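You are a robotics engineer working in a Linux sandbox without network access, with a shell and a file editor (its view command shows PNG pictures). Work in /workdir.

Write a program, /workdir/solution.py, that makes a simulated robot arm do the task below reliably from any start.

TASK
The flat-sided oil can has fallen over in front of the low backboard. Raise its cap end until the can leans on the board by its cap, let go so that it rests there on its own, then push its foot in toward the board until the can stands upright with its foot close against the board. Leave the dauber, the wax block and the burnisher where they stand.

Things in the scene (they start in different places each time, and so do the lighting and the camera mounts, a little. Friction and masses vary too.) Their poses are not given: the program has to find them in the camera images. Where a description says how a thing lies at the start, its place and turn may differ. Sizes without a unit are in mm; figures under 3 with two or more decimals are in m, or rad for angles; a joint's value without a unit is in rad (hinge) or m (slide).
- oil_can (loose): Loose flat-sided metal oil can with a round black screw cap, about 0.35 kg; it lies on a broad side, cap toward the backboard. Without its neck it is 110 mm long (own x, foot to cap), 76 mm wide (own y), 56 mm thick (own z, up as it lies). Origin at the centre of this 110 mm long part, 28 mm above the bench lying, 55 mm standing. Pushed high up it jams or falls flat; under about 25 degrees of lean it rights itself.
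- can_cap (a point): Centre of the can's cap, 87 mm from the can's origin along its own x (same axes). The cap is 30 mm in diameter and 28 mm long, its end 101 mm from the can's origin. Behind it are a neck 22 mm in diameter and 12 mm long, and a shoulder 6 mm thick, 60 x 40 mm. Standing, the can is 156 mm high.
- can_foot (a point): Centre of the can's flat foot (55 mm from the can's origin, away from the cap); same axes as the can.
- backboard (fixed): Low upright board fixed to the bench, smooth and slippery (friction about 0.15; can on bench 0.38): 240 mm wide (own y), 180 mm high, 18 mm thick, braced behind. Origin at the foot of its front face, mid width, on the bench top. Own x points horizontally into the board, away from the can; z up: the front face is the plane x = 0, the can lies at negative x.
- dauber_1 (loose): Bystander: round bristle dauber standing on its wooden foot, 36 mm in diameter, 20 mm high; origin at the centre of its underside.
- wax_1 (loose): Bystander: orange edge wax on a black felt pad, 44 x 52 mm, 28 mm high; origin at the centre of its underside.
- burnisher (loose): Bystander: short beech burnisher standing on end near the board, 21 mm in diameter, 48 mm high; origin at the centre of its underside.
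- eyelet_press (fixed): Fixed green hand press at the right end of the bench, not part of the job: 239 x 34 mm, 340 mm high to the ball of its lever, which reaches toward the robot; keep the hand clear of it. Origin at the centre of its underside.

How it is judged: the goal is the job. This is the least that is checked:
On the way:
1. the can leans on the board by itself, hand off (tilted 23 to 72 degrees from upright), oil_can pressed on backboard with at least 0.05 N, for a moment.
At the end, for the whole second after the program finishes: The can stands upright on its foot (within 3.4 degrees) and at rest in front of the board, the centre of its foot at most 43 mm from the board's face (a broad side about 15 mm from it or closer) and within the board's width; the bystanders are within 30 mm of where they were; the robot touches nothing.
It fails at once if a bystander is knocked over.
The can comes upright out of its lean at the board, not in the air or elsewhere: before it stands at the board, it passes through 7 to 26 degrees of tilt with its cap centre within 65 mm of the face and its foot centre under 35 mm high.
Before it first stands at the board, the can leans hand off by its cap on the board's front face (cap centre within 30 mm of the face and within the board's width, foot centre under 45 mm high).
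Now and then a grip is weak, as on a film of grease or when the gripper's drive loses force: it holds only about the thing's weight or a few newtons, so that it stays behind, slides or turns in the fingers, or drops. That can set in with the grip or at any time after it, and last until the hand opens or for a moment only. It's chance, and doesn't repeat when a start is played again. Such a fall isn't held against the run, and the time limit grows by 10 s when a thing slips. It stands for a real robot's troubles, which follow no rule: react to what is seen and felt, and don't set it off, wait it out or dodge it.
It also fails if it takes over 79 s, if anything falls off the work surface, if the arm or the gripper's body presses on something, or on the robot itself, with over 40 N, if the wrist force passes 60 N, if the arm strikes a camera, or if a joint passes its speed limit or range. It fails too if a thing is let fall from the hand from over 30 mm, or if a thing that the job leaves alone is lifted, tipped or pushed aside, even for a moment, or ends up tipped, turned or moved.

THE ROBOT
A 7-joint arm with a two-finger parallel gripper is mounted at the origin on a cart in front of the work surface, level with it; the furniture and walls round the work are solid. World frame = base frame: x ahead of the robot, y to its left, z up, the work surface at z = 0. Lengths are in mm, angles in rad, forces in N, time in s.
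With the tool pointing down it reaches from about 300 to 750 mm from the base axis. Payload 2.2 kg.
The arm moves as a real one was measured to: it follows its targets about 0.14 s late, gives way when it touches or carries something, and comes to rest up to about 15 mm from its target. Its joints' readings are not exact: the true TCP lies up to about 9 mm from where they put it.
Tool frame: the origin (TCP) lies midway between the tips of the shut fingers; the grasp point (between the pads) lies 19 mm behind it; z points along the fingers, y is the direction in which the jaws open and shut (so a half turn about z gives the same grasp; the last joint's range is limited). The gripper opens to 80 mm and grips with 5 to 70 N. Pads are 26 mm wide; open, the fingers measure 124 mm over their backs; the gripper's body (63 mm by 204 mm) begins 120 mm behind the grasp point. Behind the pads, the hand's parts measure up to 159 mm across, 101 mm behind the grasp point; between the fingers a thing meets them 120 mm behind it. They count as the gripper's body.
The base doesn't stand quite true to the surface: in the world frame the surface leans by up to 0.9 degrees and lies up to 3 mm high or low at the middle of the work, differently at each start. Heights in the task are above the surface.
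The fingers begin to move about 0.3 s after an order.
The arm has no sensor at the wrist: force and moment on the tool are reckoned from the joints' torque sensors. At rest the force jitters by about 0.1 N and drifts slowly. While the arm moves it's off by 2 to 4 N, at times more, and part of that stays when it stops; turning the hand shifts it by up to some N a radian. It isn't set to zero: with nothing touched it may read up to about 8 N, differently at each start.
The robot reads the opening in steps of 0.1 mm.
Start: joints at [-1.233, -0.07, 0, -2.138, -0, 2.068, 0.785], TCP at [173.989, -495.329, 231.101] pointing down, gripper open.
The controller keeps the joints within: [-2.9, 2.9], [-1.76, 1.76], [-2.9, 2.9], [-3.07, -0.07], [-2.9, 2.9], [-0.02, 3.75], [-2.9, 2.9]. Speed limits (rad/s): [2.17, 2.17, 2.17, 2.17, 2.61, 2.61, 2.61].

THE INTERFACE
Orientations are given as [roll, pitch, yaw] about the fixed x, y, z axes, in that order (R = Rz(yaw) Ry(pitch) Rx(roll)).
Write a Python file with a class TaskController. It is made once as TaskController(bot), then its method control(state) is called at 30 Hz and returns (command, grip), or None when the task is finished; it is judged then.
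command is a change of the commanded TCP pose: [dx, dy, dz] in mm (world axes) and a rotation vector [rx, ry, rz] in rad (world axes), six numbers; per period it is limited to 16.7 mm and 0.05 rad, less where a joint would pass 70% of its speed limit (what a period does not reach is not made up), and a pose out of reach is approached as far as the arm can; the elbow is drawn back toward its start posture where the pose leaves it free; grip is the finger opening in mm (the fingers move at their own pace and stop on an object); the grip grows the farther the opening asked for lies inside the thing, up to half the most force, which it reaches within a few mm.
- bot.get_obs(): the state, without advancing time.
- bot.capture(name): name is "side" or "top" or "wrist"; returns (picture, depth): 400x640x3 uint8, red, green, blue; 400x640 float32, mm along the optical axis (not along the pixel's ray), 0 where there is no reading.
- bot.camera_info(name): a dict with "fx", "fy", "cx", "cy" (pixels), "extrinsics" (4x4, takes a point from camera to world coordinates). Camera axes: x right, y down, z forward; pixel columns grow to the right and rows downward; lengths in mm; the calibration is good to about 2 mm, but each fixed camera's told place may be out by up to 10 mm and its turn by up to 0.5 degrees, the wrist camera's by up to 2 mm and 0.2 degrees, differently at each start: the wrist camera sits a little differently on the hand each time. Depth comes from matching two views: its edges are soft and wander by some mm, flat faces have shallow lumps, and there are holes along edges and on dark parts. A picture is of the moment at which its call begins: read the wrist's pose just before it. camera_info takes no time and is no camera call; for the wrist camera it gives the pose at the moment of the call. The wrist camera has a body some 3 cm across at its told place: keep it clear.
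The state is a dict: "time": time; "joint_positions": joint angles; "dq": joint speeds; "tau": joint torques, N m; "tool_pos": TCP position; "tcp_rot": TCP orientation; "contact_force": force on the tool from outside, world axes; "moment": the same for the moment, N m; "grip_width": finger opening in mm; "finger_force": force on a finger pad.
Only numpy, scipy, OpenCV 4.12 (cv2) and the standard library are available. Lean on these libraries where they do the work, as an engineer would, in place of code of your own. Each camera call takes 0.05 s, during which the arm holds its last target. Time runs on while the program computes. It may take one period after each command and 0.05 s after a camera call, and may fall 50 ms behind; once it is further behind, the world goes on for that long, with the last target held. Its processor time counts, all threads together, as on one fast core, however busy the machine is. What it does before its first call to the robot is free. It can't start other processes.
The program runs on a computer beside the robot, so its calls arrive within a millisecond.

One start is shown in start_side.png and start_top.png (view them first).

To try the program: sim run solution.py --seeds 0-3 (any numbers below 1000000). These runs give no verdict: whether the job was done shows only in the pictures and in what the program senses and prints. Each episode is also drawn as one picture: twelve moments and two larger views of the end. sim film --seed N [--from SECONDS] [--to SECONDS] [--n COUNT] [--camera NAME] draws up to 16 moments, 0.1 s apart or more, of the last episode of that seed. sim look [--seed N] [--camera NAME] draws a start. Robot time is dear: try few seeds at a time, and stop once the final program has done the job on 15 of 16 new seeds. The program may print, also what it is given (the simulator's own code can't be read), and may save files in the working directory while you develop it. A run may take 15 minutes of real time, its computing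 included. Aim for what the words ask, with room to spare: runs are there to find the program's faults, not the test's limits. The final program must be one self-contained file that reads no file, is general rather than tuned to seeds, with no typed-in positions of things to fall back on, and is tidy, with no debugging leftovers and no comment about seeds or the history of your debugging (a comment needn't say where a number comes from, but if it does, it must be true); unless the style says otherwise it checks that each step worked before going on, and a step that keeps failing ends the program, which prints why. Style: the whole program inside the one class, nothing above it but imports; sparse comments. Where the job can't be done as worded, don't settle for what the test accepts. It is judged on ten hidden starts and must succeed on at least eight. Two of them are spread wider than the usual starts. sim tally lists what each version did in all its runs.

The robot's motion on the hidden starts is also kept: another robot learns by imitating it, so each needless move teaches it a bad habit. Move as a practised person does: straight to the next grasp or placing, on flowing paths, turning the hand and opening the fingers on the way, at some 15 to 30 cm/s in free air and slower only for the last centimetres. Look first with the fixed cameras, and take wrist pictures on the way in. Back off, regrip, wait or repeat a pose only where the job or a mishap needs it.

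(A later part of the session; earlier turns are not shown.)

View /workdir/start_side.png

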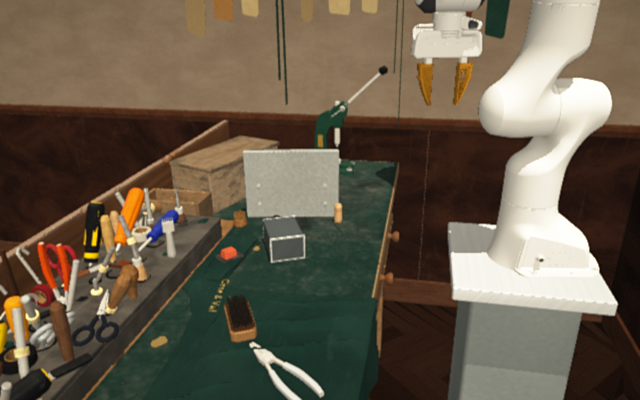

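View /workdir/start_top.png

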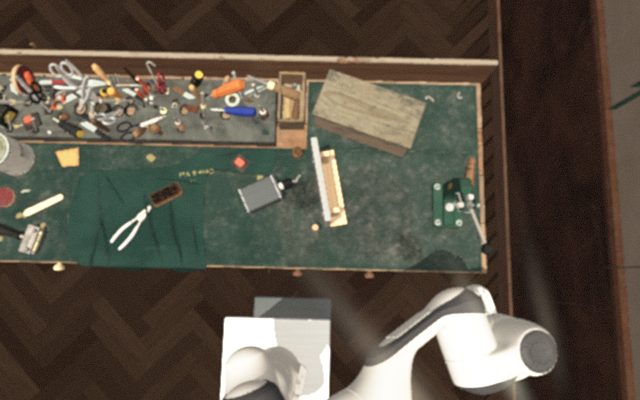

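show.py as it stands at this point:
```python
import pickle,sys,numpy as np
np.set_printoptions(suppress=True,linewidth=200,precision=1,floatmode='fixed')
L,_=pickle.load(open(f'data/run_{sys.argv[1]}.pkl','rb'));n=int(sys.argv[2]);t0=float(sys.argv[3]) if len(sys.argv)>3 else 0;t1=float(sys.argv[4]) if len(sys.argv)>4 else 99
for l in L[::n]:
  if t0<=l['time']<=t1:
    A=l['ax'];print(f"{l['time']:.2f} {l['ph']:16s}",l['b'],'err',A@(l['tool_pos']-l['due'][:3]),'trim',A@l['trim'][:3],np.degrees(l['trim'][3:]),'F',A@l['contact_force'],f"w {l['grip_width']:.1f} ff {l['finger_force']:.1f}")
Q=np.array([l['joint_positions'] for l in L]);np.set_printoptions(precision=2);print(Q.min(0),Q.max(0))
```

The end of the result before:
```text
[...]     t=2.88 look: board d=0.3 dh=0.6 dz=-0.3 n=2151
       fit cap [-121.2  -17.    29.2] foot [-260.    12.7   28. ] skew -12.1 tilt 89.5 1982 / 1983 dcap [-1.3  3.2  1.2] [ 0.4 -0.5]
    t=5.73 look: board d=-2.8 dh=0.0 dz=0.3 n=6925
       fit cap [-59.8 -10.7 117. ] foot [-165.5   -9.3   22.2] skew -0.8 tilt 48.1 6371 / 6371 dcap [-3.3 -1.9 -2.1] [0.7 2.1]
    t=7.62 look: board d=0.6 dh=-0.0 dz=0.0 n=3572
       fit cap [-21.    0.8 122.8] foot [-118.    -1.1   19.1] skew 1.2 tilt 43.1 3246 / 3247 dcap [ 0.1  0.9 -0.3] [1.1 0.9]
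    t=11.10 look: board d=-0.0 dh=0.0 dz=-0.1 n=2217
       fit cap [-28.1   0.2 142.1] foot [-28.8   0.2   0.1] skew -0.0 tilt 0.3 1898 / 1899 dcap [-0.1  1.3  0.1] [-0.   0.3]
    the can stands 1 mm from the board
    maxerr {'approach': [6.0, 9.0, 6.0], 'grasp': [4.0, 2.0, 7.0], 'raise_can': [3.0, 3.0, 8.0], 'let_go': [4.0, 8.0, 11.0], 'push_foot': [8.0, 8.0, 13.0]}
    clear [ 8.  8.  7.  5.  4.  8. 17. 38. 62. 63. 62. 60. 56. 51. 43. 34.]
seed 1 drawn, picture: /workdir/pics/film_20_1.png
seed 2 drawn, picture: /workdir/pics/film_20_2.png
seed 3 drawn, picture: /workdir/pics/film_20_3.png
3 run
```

```bash
cd /workdir; python3 show.py 547_46 2 3.0 11.5 | cut -c1-175
```

```text
3.05 approach/move    [-130.7  -33.1  214.7] err [ 1.9 -2.9 -0.2] trim [3.0 3.3 1.6] [-0.1  0.6  0.9] F [-11.3  -1.5   0.3] w 58.0 ff 0.0
3.12 approach/move    [-136.1  -23.9  202.1] err [ 1.9 -2.8  2.3] trim [2.6 3.8 1.4] [-0.1  0.7  1.0] F [-12.0  -0.9  -0.1] w 58.0 ff 0.0
3.18 approach/move    [-138.3  -16.6  186.2] err [ 0.7 -0.5  5.1] trim [2.4 4.0 0.6] [-0.1  0.7  1.1] F [-12.3  -3.5  -0.5] w 58.0 ff 0.0
3.25 grasp/move       [-155.2  -11.2  165.5] err [-0.1  2.4  5.6] trim [ 2.4  3.7 -0.3] [-0.1  0.7  1.1] F [-11.2  -0.9  -1.4] w 58.0 ff 0.0
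3.37 grasp/move       [-149.9   -9.3  129.6] err [0.7 2.9 2.8] trim [ 2.3  3.1 -0.8] [-0.1  0.6  1.0] F [-13.0  -2.9  -1.7] w 58.0 ff 0.0
3.43 grasp/move       [-145.4   -9.6  113.0] err [2.0 2.2 2.1] trim [ 2.1  2.7 -1.2] [-0.2  0.5  0.8] F [-10.6  -2.3  -1.8] w 58.0 ff 0.0
3.50 grasp/move       [-139.9   -9.0   99.3] err [ 5.4  2.3 -5.9] trim [ 1.3  2.4 -0.6] [-0.2  0.3  0.6] F [-11.0  -1.7  -4.7] w 58.0 ff 0.0
3.57 grasp/move       [-135.0   -8.4   88.0] err [ 4.6  1.3 -5.9] trim [0.5 2.1 0.5] [-0.3  0.2  0.5] F [-10.3  -3.7  -1.7] w 58.0 ff 0.0
3.63 grasp/move       [-130.8   -7.9   79.4] err [ 2.2  0.0 -3.5] trim [-0.0  2.0  1.2] [-0.3  0.1  0.4] F [-10.2  -4.2  -2.7] w 58.0 ff 0.0
3.70 grasp/move       [-126.5   -6.7   72.5] err [ 0.7 -0.3 -0.3] trim [-0.2  2.1  1.4] [-0.3 -0.0  0.3] F [-11.2  -3.6  -3.6] w 58.0 ff 0.0
3.77 grasp/move       [-122.3   -5.4   65.8] err [0.5 0.2 2.4] trim [-0.3  2.1  1.1] [-0.3 -0.1  0.3] F [-13.6  -3.6  -2.9] w 58.0 ff 0.0
3.83 grasp/move       [-118.7   -4.6   58.4] err [1.0 0.5 3.7] trim [-0.4  2.0  0.5] [-0.3 -0.1  0.2] F [-11.0  -4.1  -2.1] w 58.0 ff 0.0
3.90 grasp/move       [-116.2   -4.5   50.5] err [1.4 0.4 3.2] trim [-0.6  1.9 -0.1] [-0.3 -0.1  0.2] F [-10.5  -3.9  -0.0] w 58.0 ff 0.0
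3.97 grasp/move       [-114.8   -4.9   42.6] err [ 1.2 -0.1  1.5] trim [-0.8  1.9 -0.4] [-0.3 -0.2  0.2] F [-10.7  -4.2  -2.1] w 58.0 ff 0.0
4.03 grasp/move       [-114.2   -5.3   35.5] err [ 0.7 -0.5 -0.7] trim [-1.0  2.0 -0.4] [-0.3 -0.2  0.1] F [-12.7  -4.0  -2.5] w 58.0 ff 0.0
4.10 grasp/move       [-114.0   -5.6   29.7] err [-0.1 -0.8 -1.9] trim [-1.0  2.1 -0.1] [-0.4 -0.3  0.1] F [-11.4  -2.9  -3.5] w 58.0 ff 0.0
4.17 grasp/move       [-113.6   -5.7   25.2] err [-0.8 -0.9 -1.9] trim [-0.9  2.2  0.2] [-0.4 -0.3  0.0] F [-11.4  -3.8  -1.4] w 58.0 ff 0.0
4.23 grasp/move       [-113.0   -5.6   21.7] err [-1.1 -0.8 -0.8] trim [-0.7  2.4  0.4] [-0.4 -0.4 -0.0] F [-10.4  -3.7  -2.7] w 58.0 ff 0.0
4.30 grasp/hold       [-112.2   -5.6   19.0] err [-1.2 -0.7  0.6] trim [-0.5  2.5  0.4] [-0.4 -0.4 -0.0] F [-11.8  -4.2  -1.1] w 58.0 ff 0.0
4.37 grasp/hold       [-111.4   -5.7   16.8] err [-1.1 -0.8  1.3] trim [-0.3  2.6  0.2] [-0.4 -0.5 -0.1] F [-12.2  -5.2  -2.8] w 58.0 ff 0.0
4.43 grasp/hold       [-110.8   -5.9   15.2] err [-0.7 -0.9  0.9] trim [-0.2  2.8 -0.0] [-0.4 -0.5 -0.1] F [-10.6  -5.0  -3.1] w 58.0 ff 0.0
4.50 grasp/hold       [-110.4   -5.9   14.3] err [-0.3 -0.9 -0.0] trim [-0.1  2.9 -0.1] [-0.4 -0.5 -0.1] F [-9.3 -4.3 -2.3] w 56.9 ff 0.0
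4.57 grasp/hold       [-110.1   -5.8   14.0] err [-0.0 -0.8 -0.3] trim [-0.1  3.1 -0.0] [-0.4 -0.6 -0.1] F [-10.3  -4.0  -3.0] w 51.8 ff 0.0
4.63 grasp/hold       [-110.1   -5.5   14.0] err [ 0.1 -0.6 -0.3] trim [-0.1  3.2  0.0] [-0.4 -0.6 -0.2] F [-10.2  -4.8  -2.0] w 45.6 ff 0.0
4.70 grasp/hold       [-110.1   -5.3   14.0] err [ 0.0 -0.4 -0.3] trim [-0.1  3.3  0.1] [-0.4 -0.6 -0.2] F [-10.7  -5.0  -2.0] w 39.0 ff 0.0
4.77 grasp/hold       [-110.0   -5.0   14.0] err [ 0.1 -0.0 -0.3] trim [-0.1  3.3  0.2] [-0.4 -0.6 -0.3] F [-11.1  -4.1  -1.2] w 32.3 ff 0.3
4.83 raise_can/move   [-109.9   -4.6   14.1] err [ 0.3  0.4 -0.2] trim [-0.1  3.2  0.2] [-0.3 -0.6 -0.3] F [-11.3  -3.1  -1.9] w 27.1 ff 34.9
4.90 raise_can/move   [-109.8   -4.6   14.0] err [ 0.3  0.3 -0.3] trim [-0.2  3.2  0.2] [-0.3 -0.6 -0.4] F [-11.0  -3.9   0.4] w 27.1 ff 34.9
4.97 raise_can/move   [-109.8   -4.6   14.0] err [ 0.3  0.4 -0.3] trim [-0.2  3.1  0.3] [-0.2 -0.5 -0.4] F [-9.8 -5.0  1.5] w 27.1 ff 34.9
5.03 raise_can/move   [-109.7   -4.4   14.1] err [ 0.1  0.5 -1.2] trim [-0.3  3.0  0.4] [-0.2 -0.5 -0.4] F [-10.8  -4.3   0.3] w 27.1 ff 34.8
5.10 raise_can/move   [-109.2   -4.5   14.4] err [-0.3  0.4 -3.7] trim [-0.2  3.0  0.9] [-0.2 -0.5 -0.5] F [-11.5  -2.6  -1.7] w 27.1 ff 34.9
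5.17 raise_can/move   [-107.9   -4.4   15.9] err [-0.7  0.4 -6.7] trim [-0.1  2.9  1.9] [-0.2 -0.5 -0.5] F [-12.7  -3.1  -1.9] w 27.1 ff 34.9
5.23 raise_can/move   [-106.1   -4.2   19.6] err [-1.3  0.5 -9.2] trim [0.0 2.8 3.4] [-0.2 -0.6 -0.5] F [-13.8  -3.0  -3.8] w 27.1 ff 34.9
5.30 raise_can/move   [-104.4   -3.7   26.1] err [ -2.5   0.9 -10.1] trim [0.4 2.7 5.0] [-0.2 -0.6 -0.5] F [-12.5  -4.7  -3.4] w 27.1 ff 34.9
5.37 raise_can/move   [-102.3   -3.1   34.9] err [-3.5  1.4 -8.7] trim [1.0 2.5 6.6] [-0.3 -0.7 -0.5] F [-13.4  -3.6  -3.3] w 27.1 ff 34.9
5.43 raise_can/move   [-99.4  -2.8  44.9] err [-4.1  1.6 -5.9] trim [1.6 2.2 7.7] [-0.3 -0.8 -0.5] F [-11.6  -5.2  -5.5] w 27.1 ff 34.9
5.50 raise_can/move   [-95.6  -3.2  54.6] err [-4.1  1.0 -3.4] trim [2.3 2.0 8.3] [-0.3 -0.9 -0.5] F [-12.2  -3.8  -6.3] w 27.1 ff 34.9
5.57 raise_can/move   [-90.8  -4.2  63.1] err [-3.2 -0.2 -1.9] trim [2.9 2.0 8.7] [-0.3 -0.9 -0.5] F [-12.4  -3.2  -6.2] w 27.1 ff 34.9
5.63 raise_can/move   [-85.2  -5.4  70.1] err [-1.9 -1.5 -1.6] trim [3.2 2.2 9.0] [-0.3 -1.0 -0.5] F [-11.6  -4.1  -6.5] w 27.1 ff 34.9
5.70 raise_can/move   [-79.3  -6.5  77.0] err [-0.5 -2.9 -1.3] trim [3.4 2.6 9.2] [-0.3 -1.0 -0.5] F [-11.3  -4.9  -7.5] w 27.1 ff 34.9
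5.77 raise_can/move   [-73.4  -7.4  84.5] err [ 0.5 -3.9 -0.2] trim [3.3 3.2 9.3] [-0.3 -1.1 -0.5] F [-11.3  -4.4  -8.2] w 27.1 ff 34.9
5.83 raise_can/move   [-67.6  -7.7  92.2] err [ 1.0 -4.5  1.5] trim [3.2 4.0 9.1] [-0.3 -1.1 -0.4] F [-13.0  -3.3  -8.3] w 27.0 ff 34.9
5.90 raise_can/move   [-62.1  -7.5  99.2] err [ 0.8 -4.6  2.7] trim [3.0 4.7 8.7] [-0.4 -1.2 -0.4] F [-13.6  -4.8  -8.8] w 27.0 ff 34.9
5.97 raise_can/move   [-57.0  -6.7 104.5] err [-0.3 -4.1  2.6] trim [3.0 5.4 8.3] [-0.5 -1.2 -0.4] F [-12.5  -5.3  -8.8] w 27.0 ff 34.9
6.03 raise_can/move   [-51.9  -5.6 107.8] err [-1.2 -3.4  1.6] trim [3.2 6.0 7.9] [-0.6 -1.2 -0.4] F [-11.6  -3.6  -7.7] w 27.0 ff 34.9
6.10 raise_can/move   [-43.9  -4.2 109.6] err [-1.7 -2.5  0.2] trim [3.5 6.5 7.9] [-0.7 -1.3 -0.4] F [-13.5  -4.5 -10.7] w 27.0 ff 34.9
6.22 raise_can/move   [-35.8  -2.1 111.3] err [-2.2 -0.8 -2.1] trim [3.8 6.6 8.1] [-0.8 -1.3 -0.3] F [-13.0  -4.7  -7.8] w 27.0 ff 34.9
6.28 raise_can/move   [-32.1  -0.9 112.4] err [-2.1  0.2 -2.3] trim [4.2 6.7 8.5] [-1.0 -1.4 -0.3] F [-13.8  -5.5  -9.9] w 27.0 ff 34.9
6.35 raise_can/move   [-28.3  -0.0 114.2] err [ 0.5  0.9 -0.8] trim [4.2 6.5 8.7] [-1.1 -1.5 -0.3] F [-11.9  -5.5  -9.3] w 27.0 ff 34.9
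6.42 raise_can/move   [-24.9   0.3 115.7] err [ 1.3  1.0 -0.0] trim [4.0 6.4 8.8] [-1.1 -1.5 -0.3] F [-12.6  -4.1  -8.8] w 27.0 ff 34.9
6.48 raise_can/move   [-22.2   0.5 116.5] err [1.1 0.7 0.2] trim [3.8 6.2 8.7] [-1.2 -1.5 -0.2] F [-10.7  -2.3 -10.2] w 27.0 ff 34.9
6.55 raise_can/move   [-19.6   0.7 117.2] err [0.6 0.3 0.3] trim [3.7 6.2 8.7] [-1.2 -1.5 -0.2] F [-13.0  -2.0  -9.4] w 27.0 ff 34.9
6.62 raise_can/move   [-16.9   0.9 117.6] err [ 0.2 -0.0  0.2] trim [3.6 6.1 8.7] [-1.3 -1.5 -0.2] F [-12.2  -3.2  -9.1] w 27.0 ff 34.9
6.68 raise_can/move   [-14.0   1.2 118.0] err [ 0.0 -0.3  0.1] trim [3.6 6.2 8.6] [-1.3 -1.6 -0.2] F [-12.8  -4.4  -8.5] w 27.0 ff 34.9
6.75 let_go/hold      [-11.2   1.7 118.2] err [-0.3 -0.6 -0.0] trim [3.6 6.2 8.6] [-1.4 -1.6 -0.2] F [-11.5  -4.5  -9.1] w 27.0 ff 34.9
6.82 let_go/hold      [ -8.8   2.0 118.4] err [-0.6 -0.8 -0.1] trim [3.6 6.2 8.6] [-1.4 -1.6 -0.2] F [-12.9  -2.9  -8.9] w 27.0 ff 34.9
6.88 let_go/hold      [ -7.3   2.4 118.6] err [-0.2 -0.7 -0.1] trim [3.6 6.2 8.6] [-1.4 -1.6 -0.2] F [-12.6  -3.1  -9.2] w 27.0 ff 34.9
6.95 let_go/hold      [ -6.6   2.7 118.8] err [ 0.5 -0.4  0.1] trim [3.6 6.2 8.6] [-1.4 -1.6 -0.2] F [-12.7  -2.7  -8.5] w 27.0 ff 34.9
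7.02 let_go/hold      [ -6.7   2.9 119.0] err [ 0.4 -0.2  0.3] trim [3.6 6.2 8.6] [-1.4 -1.6 -0.2] F [-11.5  -2.5  -8.6] w 27.0 ff 34.9
7.08 let_go/hold      [ -7.0   3.1 119.2] err [0.1 0.0 0.5] trim [3.6 6.2 8.6] [-1.4 -1.6 -0.2] F [-10.8  -3.1  -9.6] w 28.3 ff 5.4
7.15 let_go/hold      [ -6.9   3.4 119.7] err [0.2 0.3 1.0] trim [3.6 6.2 8.6] [-1.4 -1.6 -0.2] F [-10.7  -3.8  -8.0] w 33.2 ff 0.0
7.22 let_go/move      [ -6.4   3.8 120.4] err [0.7 0.7 1.7] trim [3.6 6.2 8.5] [-1.4 -1.6 -0.2] F [-10.5  -4.2  -7.7] w 39.5 ff 0.0
7.28 let_go/move      [ -5.9   4.0 120.9] err [1.2 0.9 2.3] trim [3.4 6.0 8.1] [-1.3 -1.5 -0.1] F [-10.7  -4.9  -7.9] w 44.2 ff 0.1
7.35 let_go/move      [ -5.9   4.3 121.3] err [1.2 1.2 2.6] trim [3.2 5.8 7.7] [-1.3 -1.5 -0.1] F [-10.3  -5.1  -7.6] w 45.6 ff 0.1
7.42 let_go/move      [ -6.8   4.9 121.8] err [1.2 1.8 2.0] trim [3.0 5.6 7.3] [-1.3 -1.5 -0.1] F [-10.5  -5.8  -7.9] w 45.9 ff 0.0
7.48 let_go/move      [ -8.7   6.2 123.4] err [2.0 3.1 0.4] trim [2.7 5.1 7.2] [-1.2 -1.4 -0.1] F [-11.3  -5.0  -7.8] w 46.0 ff 0.0
7.55 let_go/move      [-12.0   7.8 126.1] err [ 3.2  4.7 -1.9] trim [2.2 4.4 7.4] [-1.1 -1.3 -0.2] F [-9.5 -4.5 -9.2] w 46.0 ff 0.0
7.62 let_go/move      [-18.3   8.4 129.9] err [ 3.4  5.3 -5.0] trim [1.6 3.5 8.1] [-1.1 -1.2 -0.2] F [ -9.7  -3.9 -10.1] w 46.0 ff 0.0
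7.68 let_go/move      [-28.8   8.5 134.8] err [ 2.2  5.5 -7.9] trim [1.2 2.6 9.3] [-1.0 -1.1 -0.1] F [-9.2 -3.3 -8.4] w 46.0 ff 0.0
7.75 let_go/move      [-42.9   8.9 140.7] err [ 0.5  6.1 -8.7] trim [ 1.1  1.6 10.7] [-1.0 -1.0 -0.0] F [-9.2 -3.2 -7.7] w 46.0 ff 0.0
7.82 let_go/move      [-58.7   9.3 148.0] err [-0.5  6.8 -5.7] trim [ 1.1  0.5 11.9] [-1.0 -0.9  0.0] F [-10.8  -4.5  -7.7] w 46.0 ff 0.0
7.88 let_go/move      [-74.4   9.0 155.2] err [-1.5  6.9 -0.4] trim [ 1.3 -0.6 12.2] [-0.9 -0.8  0.1] F [-9.9 -4.2 -6.7] w 46.0 ff 0.0
7.95 push_foot/move   [-90.4   9.1 158.7] err [-2.5  7.4  3.7] trim [ 1.7 -1.8 11.7] [-0.8 -0.7  0.2] F [-10.0  -2.4  -4.0] w 46.0 ff 0.0
8.07 push_foot/move   [-110.0    8.2  158.5] err [ 1.1  7.2 10.5] trim [ 1.7 -3.1 10.2] [-0.7 -0.5  0.2] F [-12.0  -4.2  -3.0] w 46.0 ff 0.0
8.13 push_foot/move   [-120.2    5.7  152.4] err [ 2.1  4.9 10.8] trim [ 1.3 -4.0  8.3] [-0.4 -0.3  0.2] F [-11.9  -2.4  -3.5] w 46.0 ff 0.0
8.20 push_foot/move   [-132.4    3.0  141.1] err [-5.9  2.1  2.1] trim [ 2.0 -4.5  7.5] [-0.3 -0.3  0.2] F [-13.3  -5.0  -5.0] w 46.0 ff 0.0
8.27 push_foot/move   [-141.8    1.9  130.6] err [-6.8  0.6 -2.6] trim [ 3.2 -4.6  7.8] [-0.5 -0.3  0.2] F [-12.2  -5.9  -4.8] w 46.0 ff 0.0
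8.33 push_foot/move   [-147.2    2.3  122.8] err [-3.5  0.5 -3.6] trim [ 3.9 -4.7  8.4] [-0.5 -0.4  0.2] F [-11.0  -2.7  -3.8] w 46.0 ff 0.0
8.40 push_foot/move   [-152.1    3.4  115.9] err [-0.5  0.9 -3.0] trim [ 4.1 -4.8  9.0] [-0.4 -0.5  0.2] F [-12.2  -3.4  -3.6] w 46.0 ff 0.0
8.47 push_foot/move   [-156.1    4.9  109.4] err [ 2.5  1.7 -0.7] trim [ 3.8 -5.1  9.2] [-0.3 -0.5  0.2] F [-11.3  -4.8   0.1] w 46.0 ff 0.0
8.53 push_foot/move   [-158.5    5.6  102.9] err [5.3 1.9 3.1] trim [ 3.0 -5.4  8.9] [-0.1 -0.4  0.2] F [-11.0  -4.6  -1.9] w 46.0 ff 0.0
8.60 push_foot/move   [-160.1    4.5   95.8] err [6.9 0.4 7.4] trim [ 1.9 -5.5  7.8] [ 0.0 -0.3  0.2] F [-11.4  -3.6  -0.6] w 46.0 ff 0.0
8.67 push_foot/move   [-161.6    2.4   87.1] err [ 6.5 -1.9 10.2] trim [ 0.8 -5.3  6.2] [ 0.2 -0.2  0.2] F [-9.3 -4.6 -0.6] w 46.0 ff 0.0
8.73 push_foot/move   [-163.2    0.4   76.9] err [ 4.6 -3.9 10.4] trim [-0.0 -4.8  4.4] [ 0.3 -0.1  0.2] F [-10.5  -3.1  -1.7] w 46.0 ff 0.0
8.80 push_foot/move   [-164.3   -0.6   65.8] err [ 1.9 -5.0  8.4] trim [-0.5 -4.0  2.9] [0.3 0.0 0.2] F [-10.9  -4.9  -1.1] w 46.0 ff 0.0
8.87 push_foot/move   [-164.4   -1.0   55.2] err [-0.8 -5.3  5.1] trim [-0.4 -3.1  2.0] [0.4 0.1 0.2] F [-12.2  -4.6  -1.5] w 46.0 ff 0.0
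8.93 push_foot/move   [-162.7   -1.6   46.0] err [-2.8 -6.0  1.0] trim [-0.1 -2.1  1.6] [0.4 0.1 0.1] F [-11.4  -3.9  -4.6] w 46.0 ff 0.0
9.00 push_foot/move   [-159.0   -2.0   39.8] err [-3.4 -6.4 -2.4] trim [ 0.5 -1.1  1.9] [0.4 0.0 0.2] F [-11.6  -4.0  -3.2] w 46.0 ff 0.0
9.07 push_foot/move   [-153.9   -1.5   37.3] err [-2.6 -5.9 -3.6] trim [ 1.0 -0.0  2.5] [ 0.4 -0.0  0.2] F [-10.1  -3.3  -2.6] w 46.0 ff 0.0
9.13 push_foot/move   [-148.3   -0.1   37.7] err [-1.2 -4.5 -2.7] trim [1.3 0.8 3.0] [ 0.4 -0.1  0.2] F [-10.2  -4.1  -1.4] w 46.0 ff 0.0
9.20 push_foot/move   [-143.0    1.6   39.3] err [ 0.7 -2.8 -0.8] trim [1.2 1.3 3.2] [ 0.4 -0.1  0.3] F [-11.4  -3.3  -0.7] w 46.0 ff 0.1
9.27 push_foot/move   [-138.8    2.9   40.4] err [ 0.2 -1.5  1.5] trim [1.1 1.6 3.0] [ 0.4 -0.1  0.3] F [-15.3  -4.8  -2.7] w 46.0 ff 1.7
9.33 push_foot/move   [-136.6    3.5   40.5] err [-2.4 -0.9  3.1] trim [1.4 1.8 2.6] [ 0.4 -0.1  0.3] F [-16.0  -4.5  -1.0] w 46.0 ff 1.5
9.40 push_foot/move   [-134.6    3.6   39.9] err [-5.1 -0.7  4.0] trim [2.1 1.9 1.9] [ 0.3 -0.0  0.3] F [-15.7  -5.0  -1.9] w 46.0 ff 1.4
9.47 push_foot/move   [-131.4    3.6   38.3] err [-6.7 -0.7  4.1] trim [3.2 2.0 1.3] [ 0.3 -0.0  0.3] F [-13.4  -2.9  -1.3] w 46.0 ff 1.4
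9.53 push_foot/move   [-126.5    3.5   36.1] err [-6.5 -0.9  3.5] trim [4.3 2.2 0.6] [0.2 0.0 0.3] F [-15.3  -4.3  -0.4] w 46.0 ff 1.3
9.60 push_foot/move   [-120.1    3.0   33.6] err [-4.8 -1.4  2.7] trim [5.2 2.4 0.2] [0.2 0.0 0.3] F [-13.9  -3.2  -1.2] w 46.0 ff 0.9
9.67 push_foot/move   [-113.1    2.4   30.8] err [-2.4 -2.0  1.6] trim [ 5.7  2.7 -0.2] [0.1 0.0 0.4] F [-12.1  -2.8  -2.0] w 46.0 ff 0.7
9.73 push_foot/move   [-106.5    1.9   28.0] err [-0.5 -2.4  0.6] trim [ 5.8  3.1 -0.3] [0.1 0.0 0.4] F [-12.7  -4.3  -0.7] w 46.0 ff 0.6
9.80 push_foot/move   [-100.9    2.0   25.5] err [ 0.4 -2.4 -0.2] trim [ 5.8  3.5 -0.3] [0.0 0.0 0.4] F [-11.9  -6.1  -1.6] w 46.0 ff 0.6
9.87 push_foot/move   [-96.3   2.3  23.5] err [ 0.4 -2.1 -0.5] trim [ 5.7  3.9 -0.2] [ 0.0 -0.0  0.5] F [-11.8  -4.8  -3.2] w 46.0 ff 0.5
9.93 push_foot/move   [-92.3   2.8  21.7] err [-0.4 -1.6 -0.4] trim [ 5.8  4.1 -0.1] [-0.0 -0.1  0.5] F [-12.0  -4.8  -2.6] w 46.0 ff 0.4
10.00 push_foot/move   [-88.6   3.1  20.1] err [-1.4 -1.3 -0.3] trim [ 5.9  4.4 -0.1] [-0.1 -0.1  0.6] F [-11.8  -3.7  -3.1] w 46.0 ff 0.3
10.07 push_foot/move   [-84.9   3.3  18.7] err [-2.0 -1.0 -0.0] trim [ 6.3  4.6 -0.1] [-0.1 -0.1  0.6] F [-11.0  -3.3  -2.1] w 46.0 ff 0.2
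10.13 push_foot/move   [-81.7   3.7  17.6] err [-1.8 -0.7 -0.0] trim [ 6.6  4.7 -0.1] [-0.1 -0.1  0.7] F [-11.3  -3.1  -0.6] w 46.0 ff 0.3
10.20 push_foot/move   [-78.7   4.0  16.8] err [-1.3 -0.4  0.2] trim [ 6.8  4.8 -0.1] [-0.2 -0.1  0.7] F [-11.0  -2.0  -2.6] w 46.0 ff 0.0
10.27 push_foot/move   [-75.7   4.1  16.1] err [-0.8 -0.3  0.4] trim [ 6.9  4.8 -0.1] [-0.2 -0.2  0.7] F [-11.1  -4.1  -2.0] w 46.0 ff 0.3
10.33 push_foot/hold   [-73.3   4.3  15.5] err [-0.9 -0.1  0.8] trim [ 6.9  4.8 -0.1] [-0.2 -0.2  0.7] F [-12.3  -4.0  -1.4] w 46.0 ff 0.5
10.40 push_foot/hold   [-71.8   4.4  15.0] err [-1.7  0.0  1.1] trim [ 6.9  4.8 -0.1] [-0.2 -0.2  0.7] F [-11.7  -3.8  -0.6] w 46.0 ff 0.6
10.47 push_foot/hold   [-71.1   4.5  14.5] err [-1.6  0.1  0.9] trim [ 6.9  4.8 -0.1] [-0.2 -0.2  0.7] F [-12.7  -2.8  -0.1] w 46.0 ff 0.7
10.53 push_foot/move   [-70.9   4.5  14.2] err [-1.4  0.1  0.6] trim [ 7.2  4.8 -0.3] [-0.2 -0.2  0.7] F [-13.4  -2.8  -0.1] w 46.0 ff 0.7
10.60 push_foot/move   [-70.9   4.5  14.1] err [-1.3  0.1  0.5] trim [ 7.4  4.8 -0.3] [-0.3 -0.2  0.8] F [-13.2  -2.5  -0.7] w 46.0 ff 0.7
10.67 push_foot/move   [-70.8   4.6  14.1] err [-0.9  0.2  0.5] trim [ 7.6  4.8 -0.4] [-0.3 -0.2  0.8] F [-12.5  -3.1  -0.9] w 46.0 ff 0.6
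10.73 push_foot/move   [-71.3   4.9  14.2] err [1.4 0.5 0.2] trim [ 7.5  4.7 -0.5] [-0.3 -0.2  0.7] F [-10.4  -3.0  -1.6] w 46.0 ff 0.2
10.80 push_foot/move   [-72.7   5.8  14.4] err [ 5.1  1.4 -1.4] trim [ 6.8  4.5 -0.3] [-0.3 -0.2  0.7] F [-8.8 -3.1 -1.5] w 46.0 ff 0.0
10.87 push_foot/move   [-76.1   6.8  15.6] err [ 8.1  2.4 -4.9] trim [5.5 4.2 0.3] [-0.3 -0.2  0.5] F [-9.0 -2.9 -2.3] w 46.0 ff 0.0
10.93 push_foot/move   [-82.3   7.3  19.6] err [ 8.6  2.9 -9.0] trim [4.1 3.7 1.7] [-0.3 -0.3  0.4] F [-8.9 -4.1 -4.5] w 46.0 ff 0.0
11.00 push_foot/move   [-90.8   8.3  27.4] err [  6.3   3.9 -11.9] trim [2.9 3.1 3.6] [-0.3 -0.3  0.3] F [-9.8 -3.2 -5.1] w 46.0 ff 0.0
11.07 push_foot/move   [-99.9   9.6  38.7] err [  1.9   5.2 -10.9] trim [2.4 2.3 5.5] [-0.3 -0.4  0.2] F [-10.5  -3.3  -4.2] w 46.0 ff 0.0
11.13 push_foot/move   [-107.1   10.7   52.1] err [-1.8  6.2 -6.8] trim [2.5 1.3 6.8] [-0.3 -0.5  0.2] F [-11.6  -4.3  -4.3] w 46.0 ff 0.0
11.20 push_foot/move   [-111.3   11.3   65.5] err [-3.2  7.0 -1.6] trim [3.0 0.2 7.3] [-0.3 -0.6  0.1] F [-11.3  -5.6  -2.8] w 46.0 ff 0.0
11.27 push_foot/move   [-112.4   11.5   76.7] err [-2.1  7.1  2.8] trim [ 3.5 -1.0  7.0] [-0.3 -0.6 -0.0] F [-11.9  -3.6  -2.9] w 46.0 ff 0.0
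11.33 push_foot/move   [-111.7   10.8   84.3] err [0.3 6.4 4.7] trim [ 3.5 -2.1  6.2] [-0.3 -0.5 -0.1] F [-11.7  -3.0  -0.9] w 46.0 ff 0.0
11.40                  [-110.6    9.3   88.7] err [2.6 4.9 4.1] trim [ 3.4 -2.6  5.8] [-0.3 -0.5 -0.1] F [-10.8  -3.6  -1.5] w 46.0 ff 0.0
[-1.23 -0.47 -0.18 -2.49 -1.26  1.96 -0.65] [ 0.53  0.30  0.41 -2.14  0.00  2.64  0.79]
```

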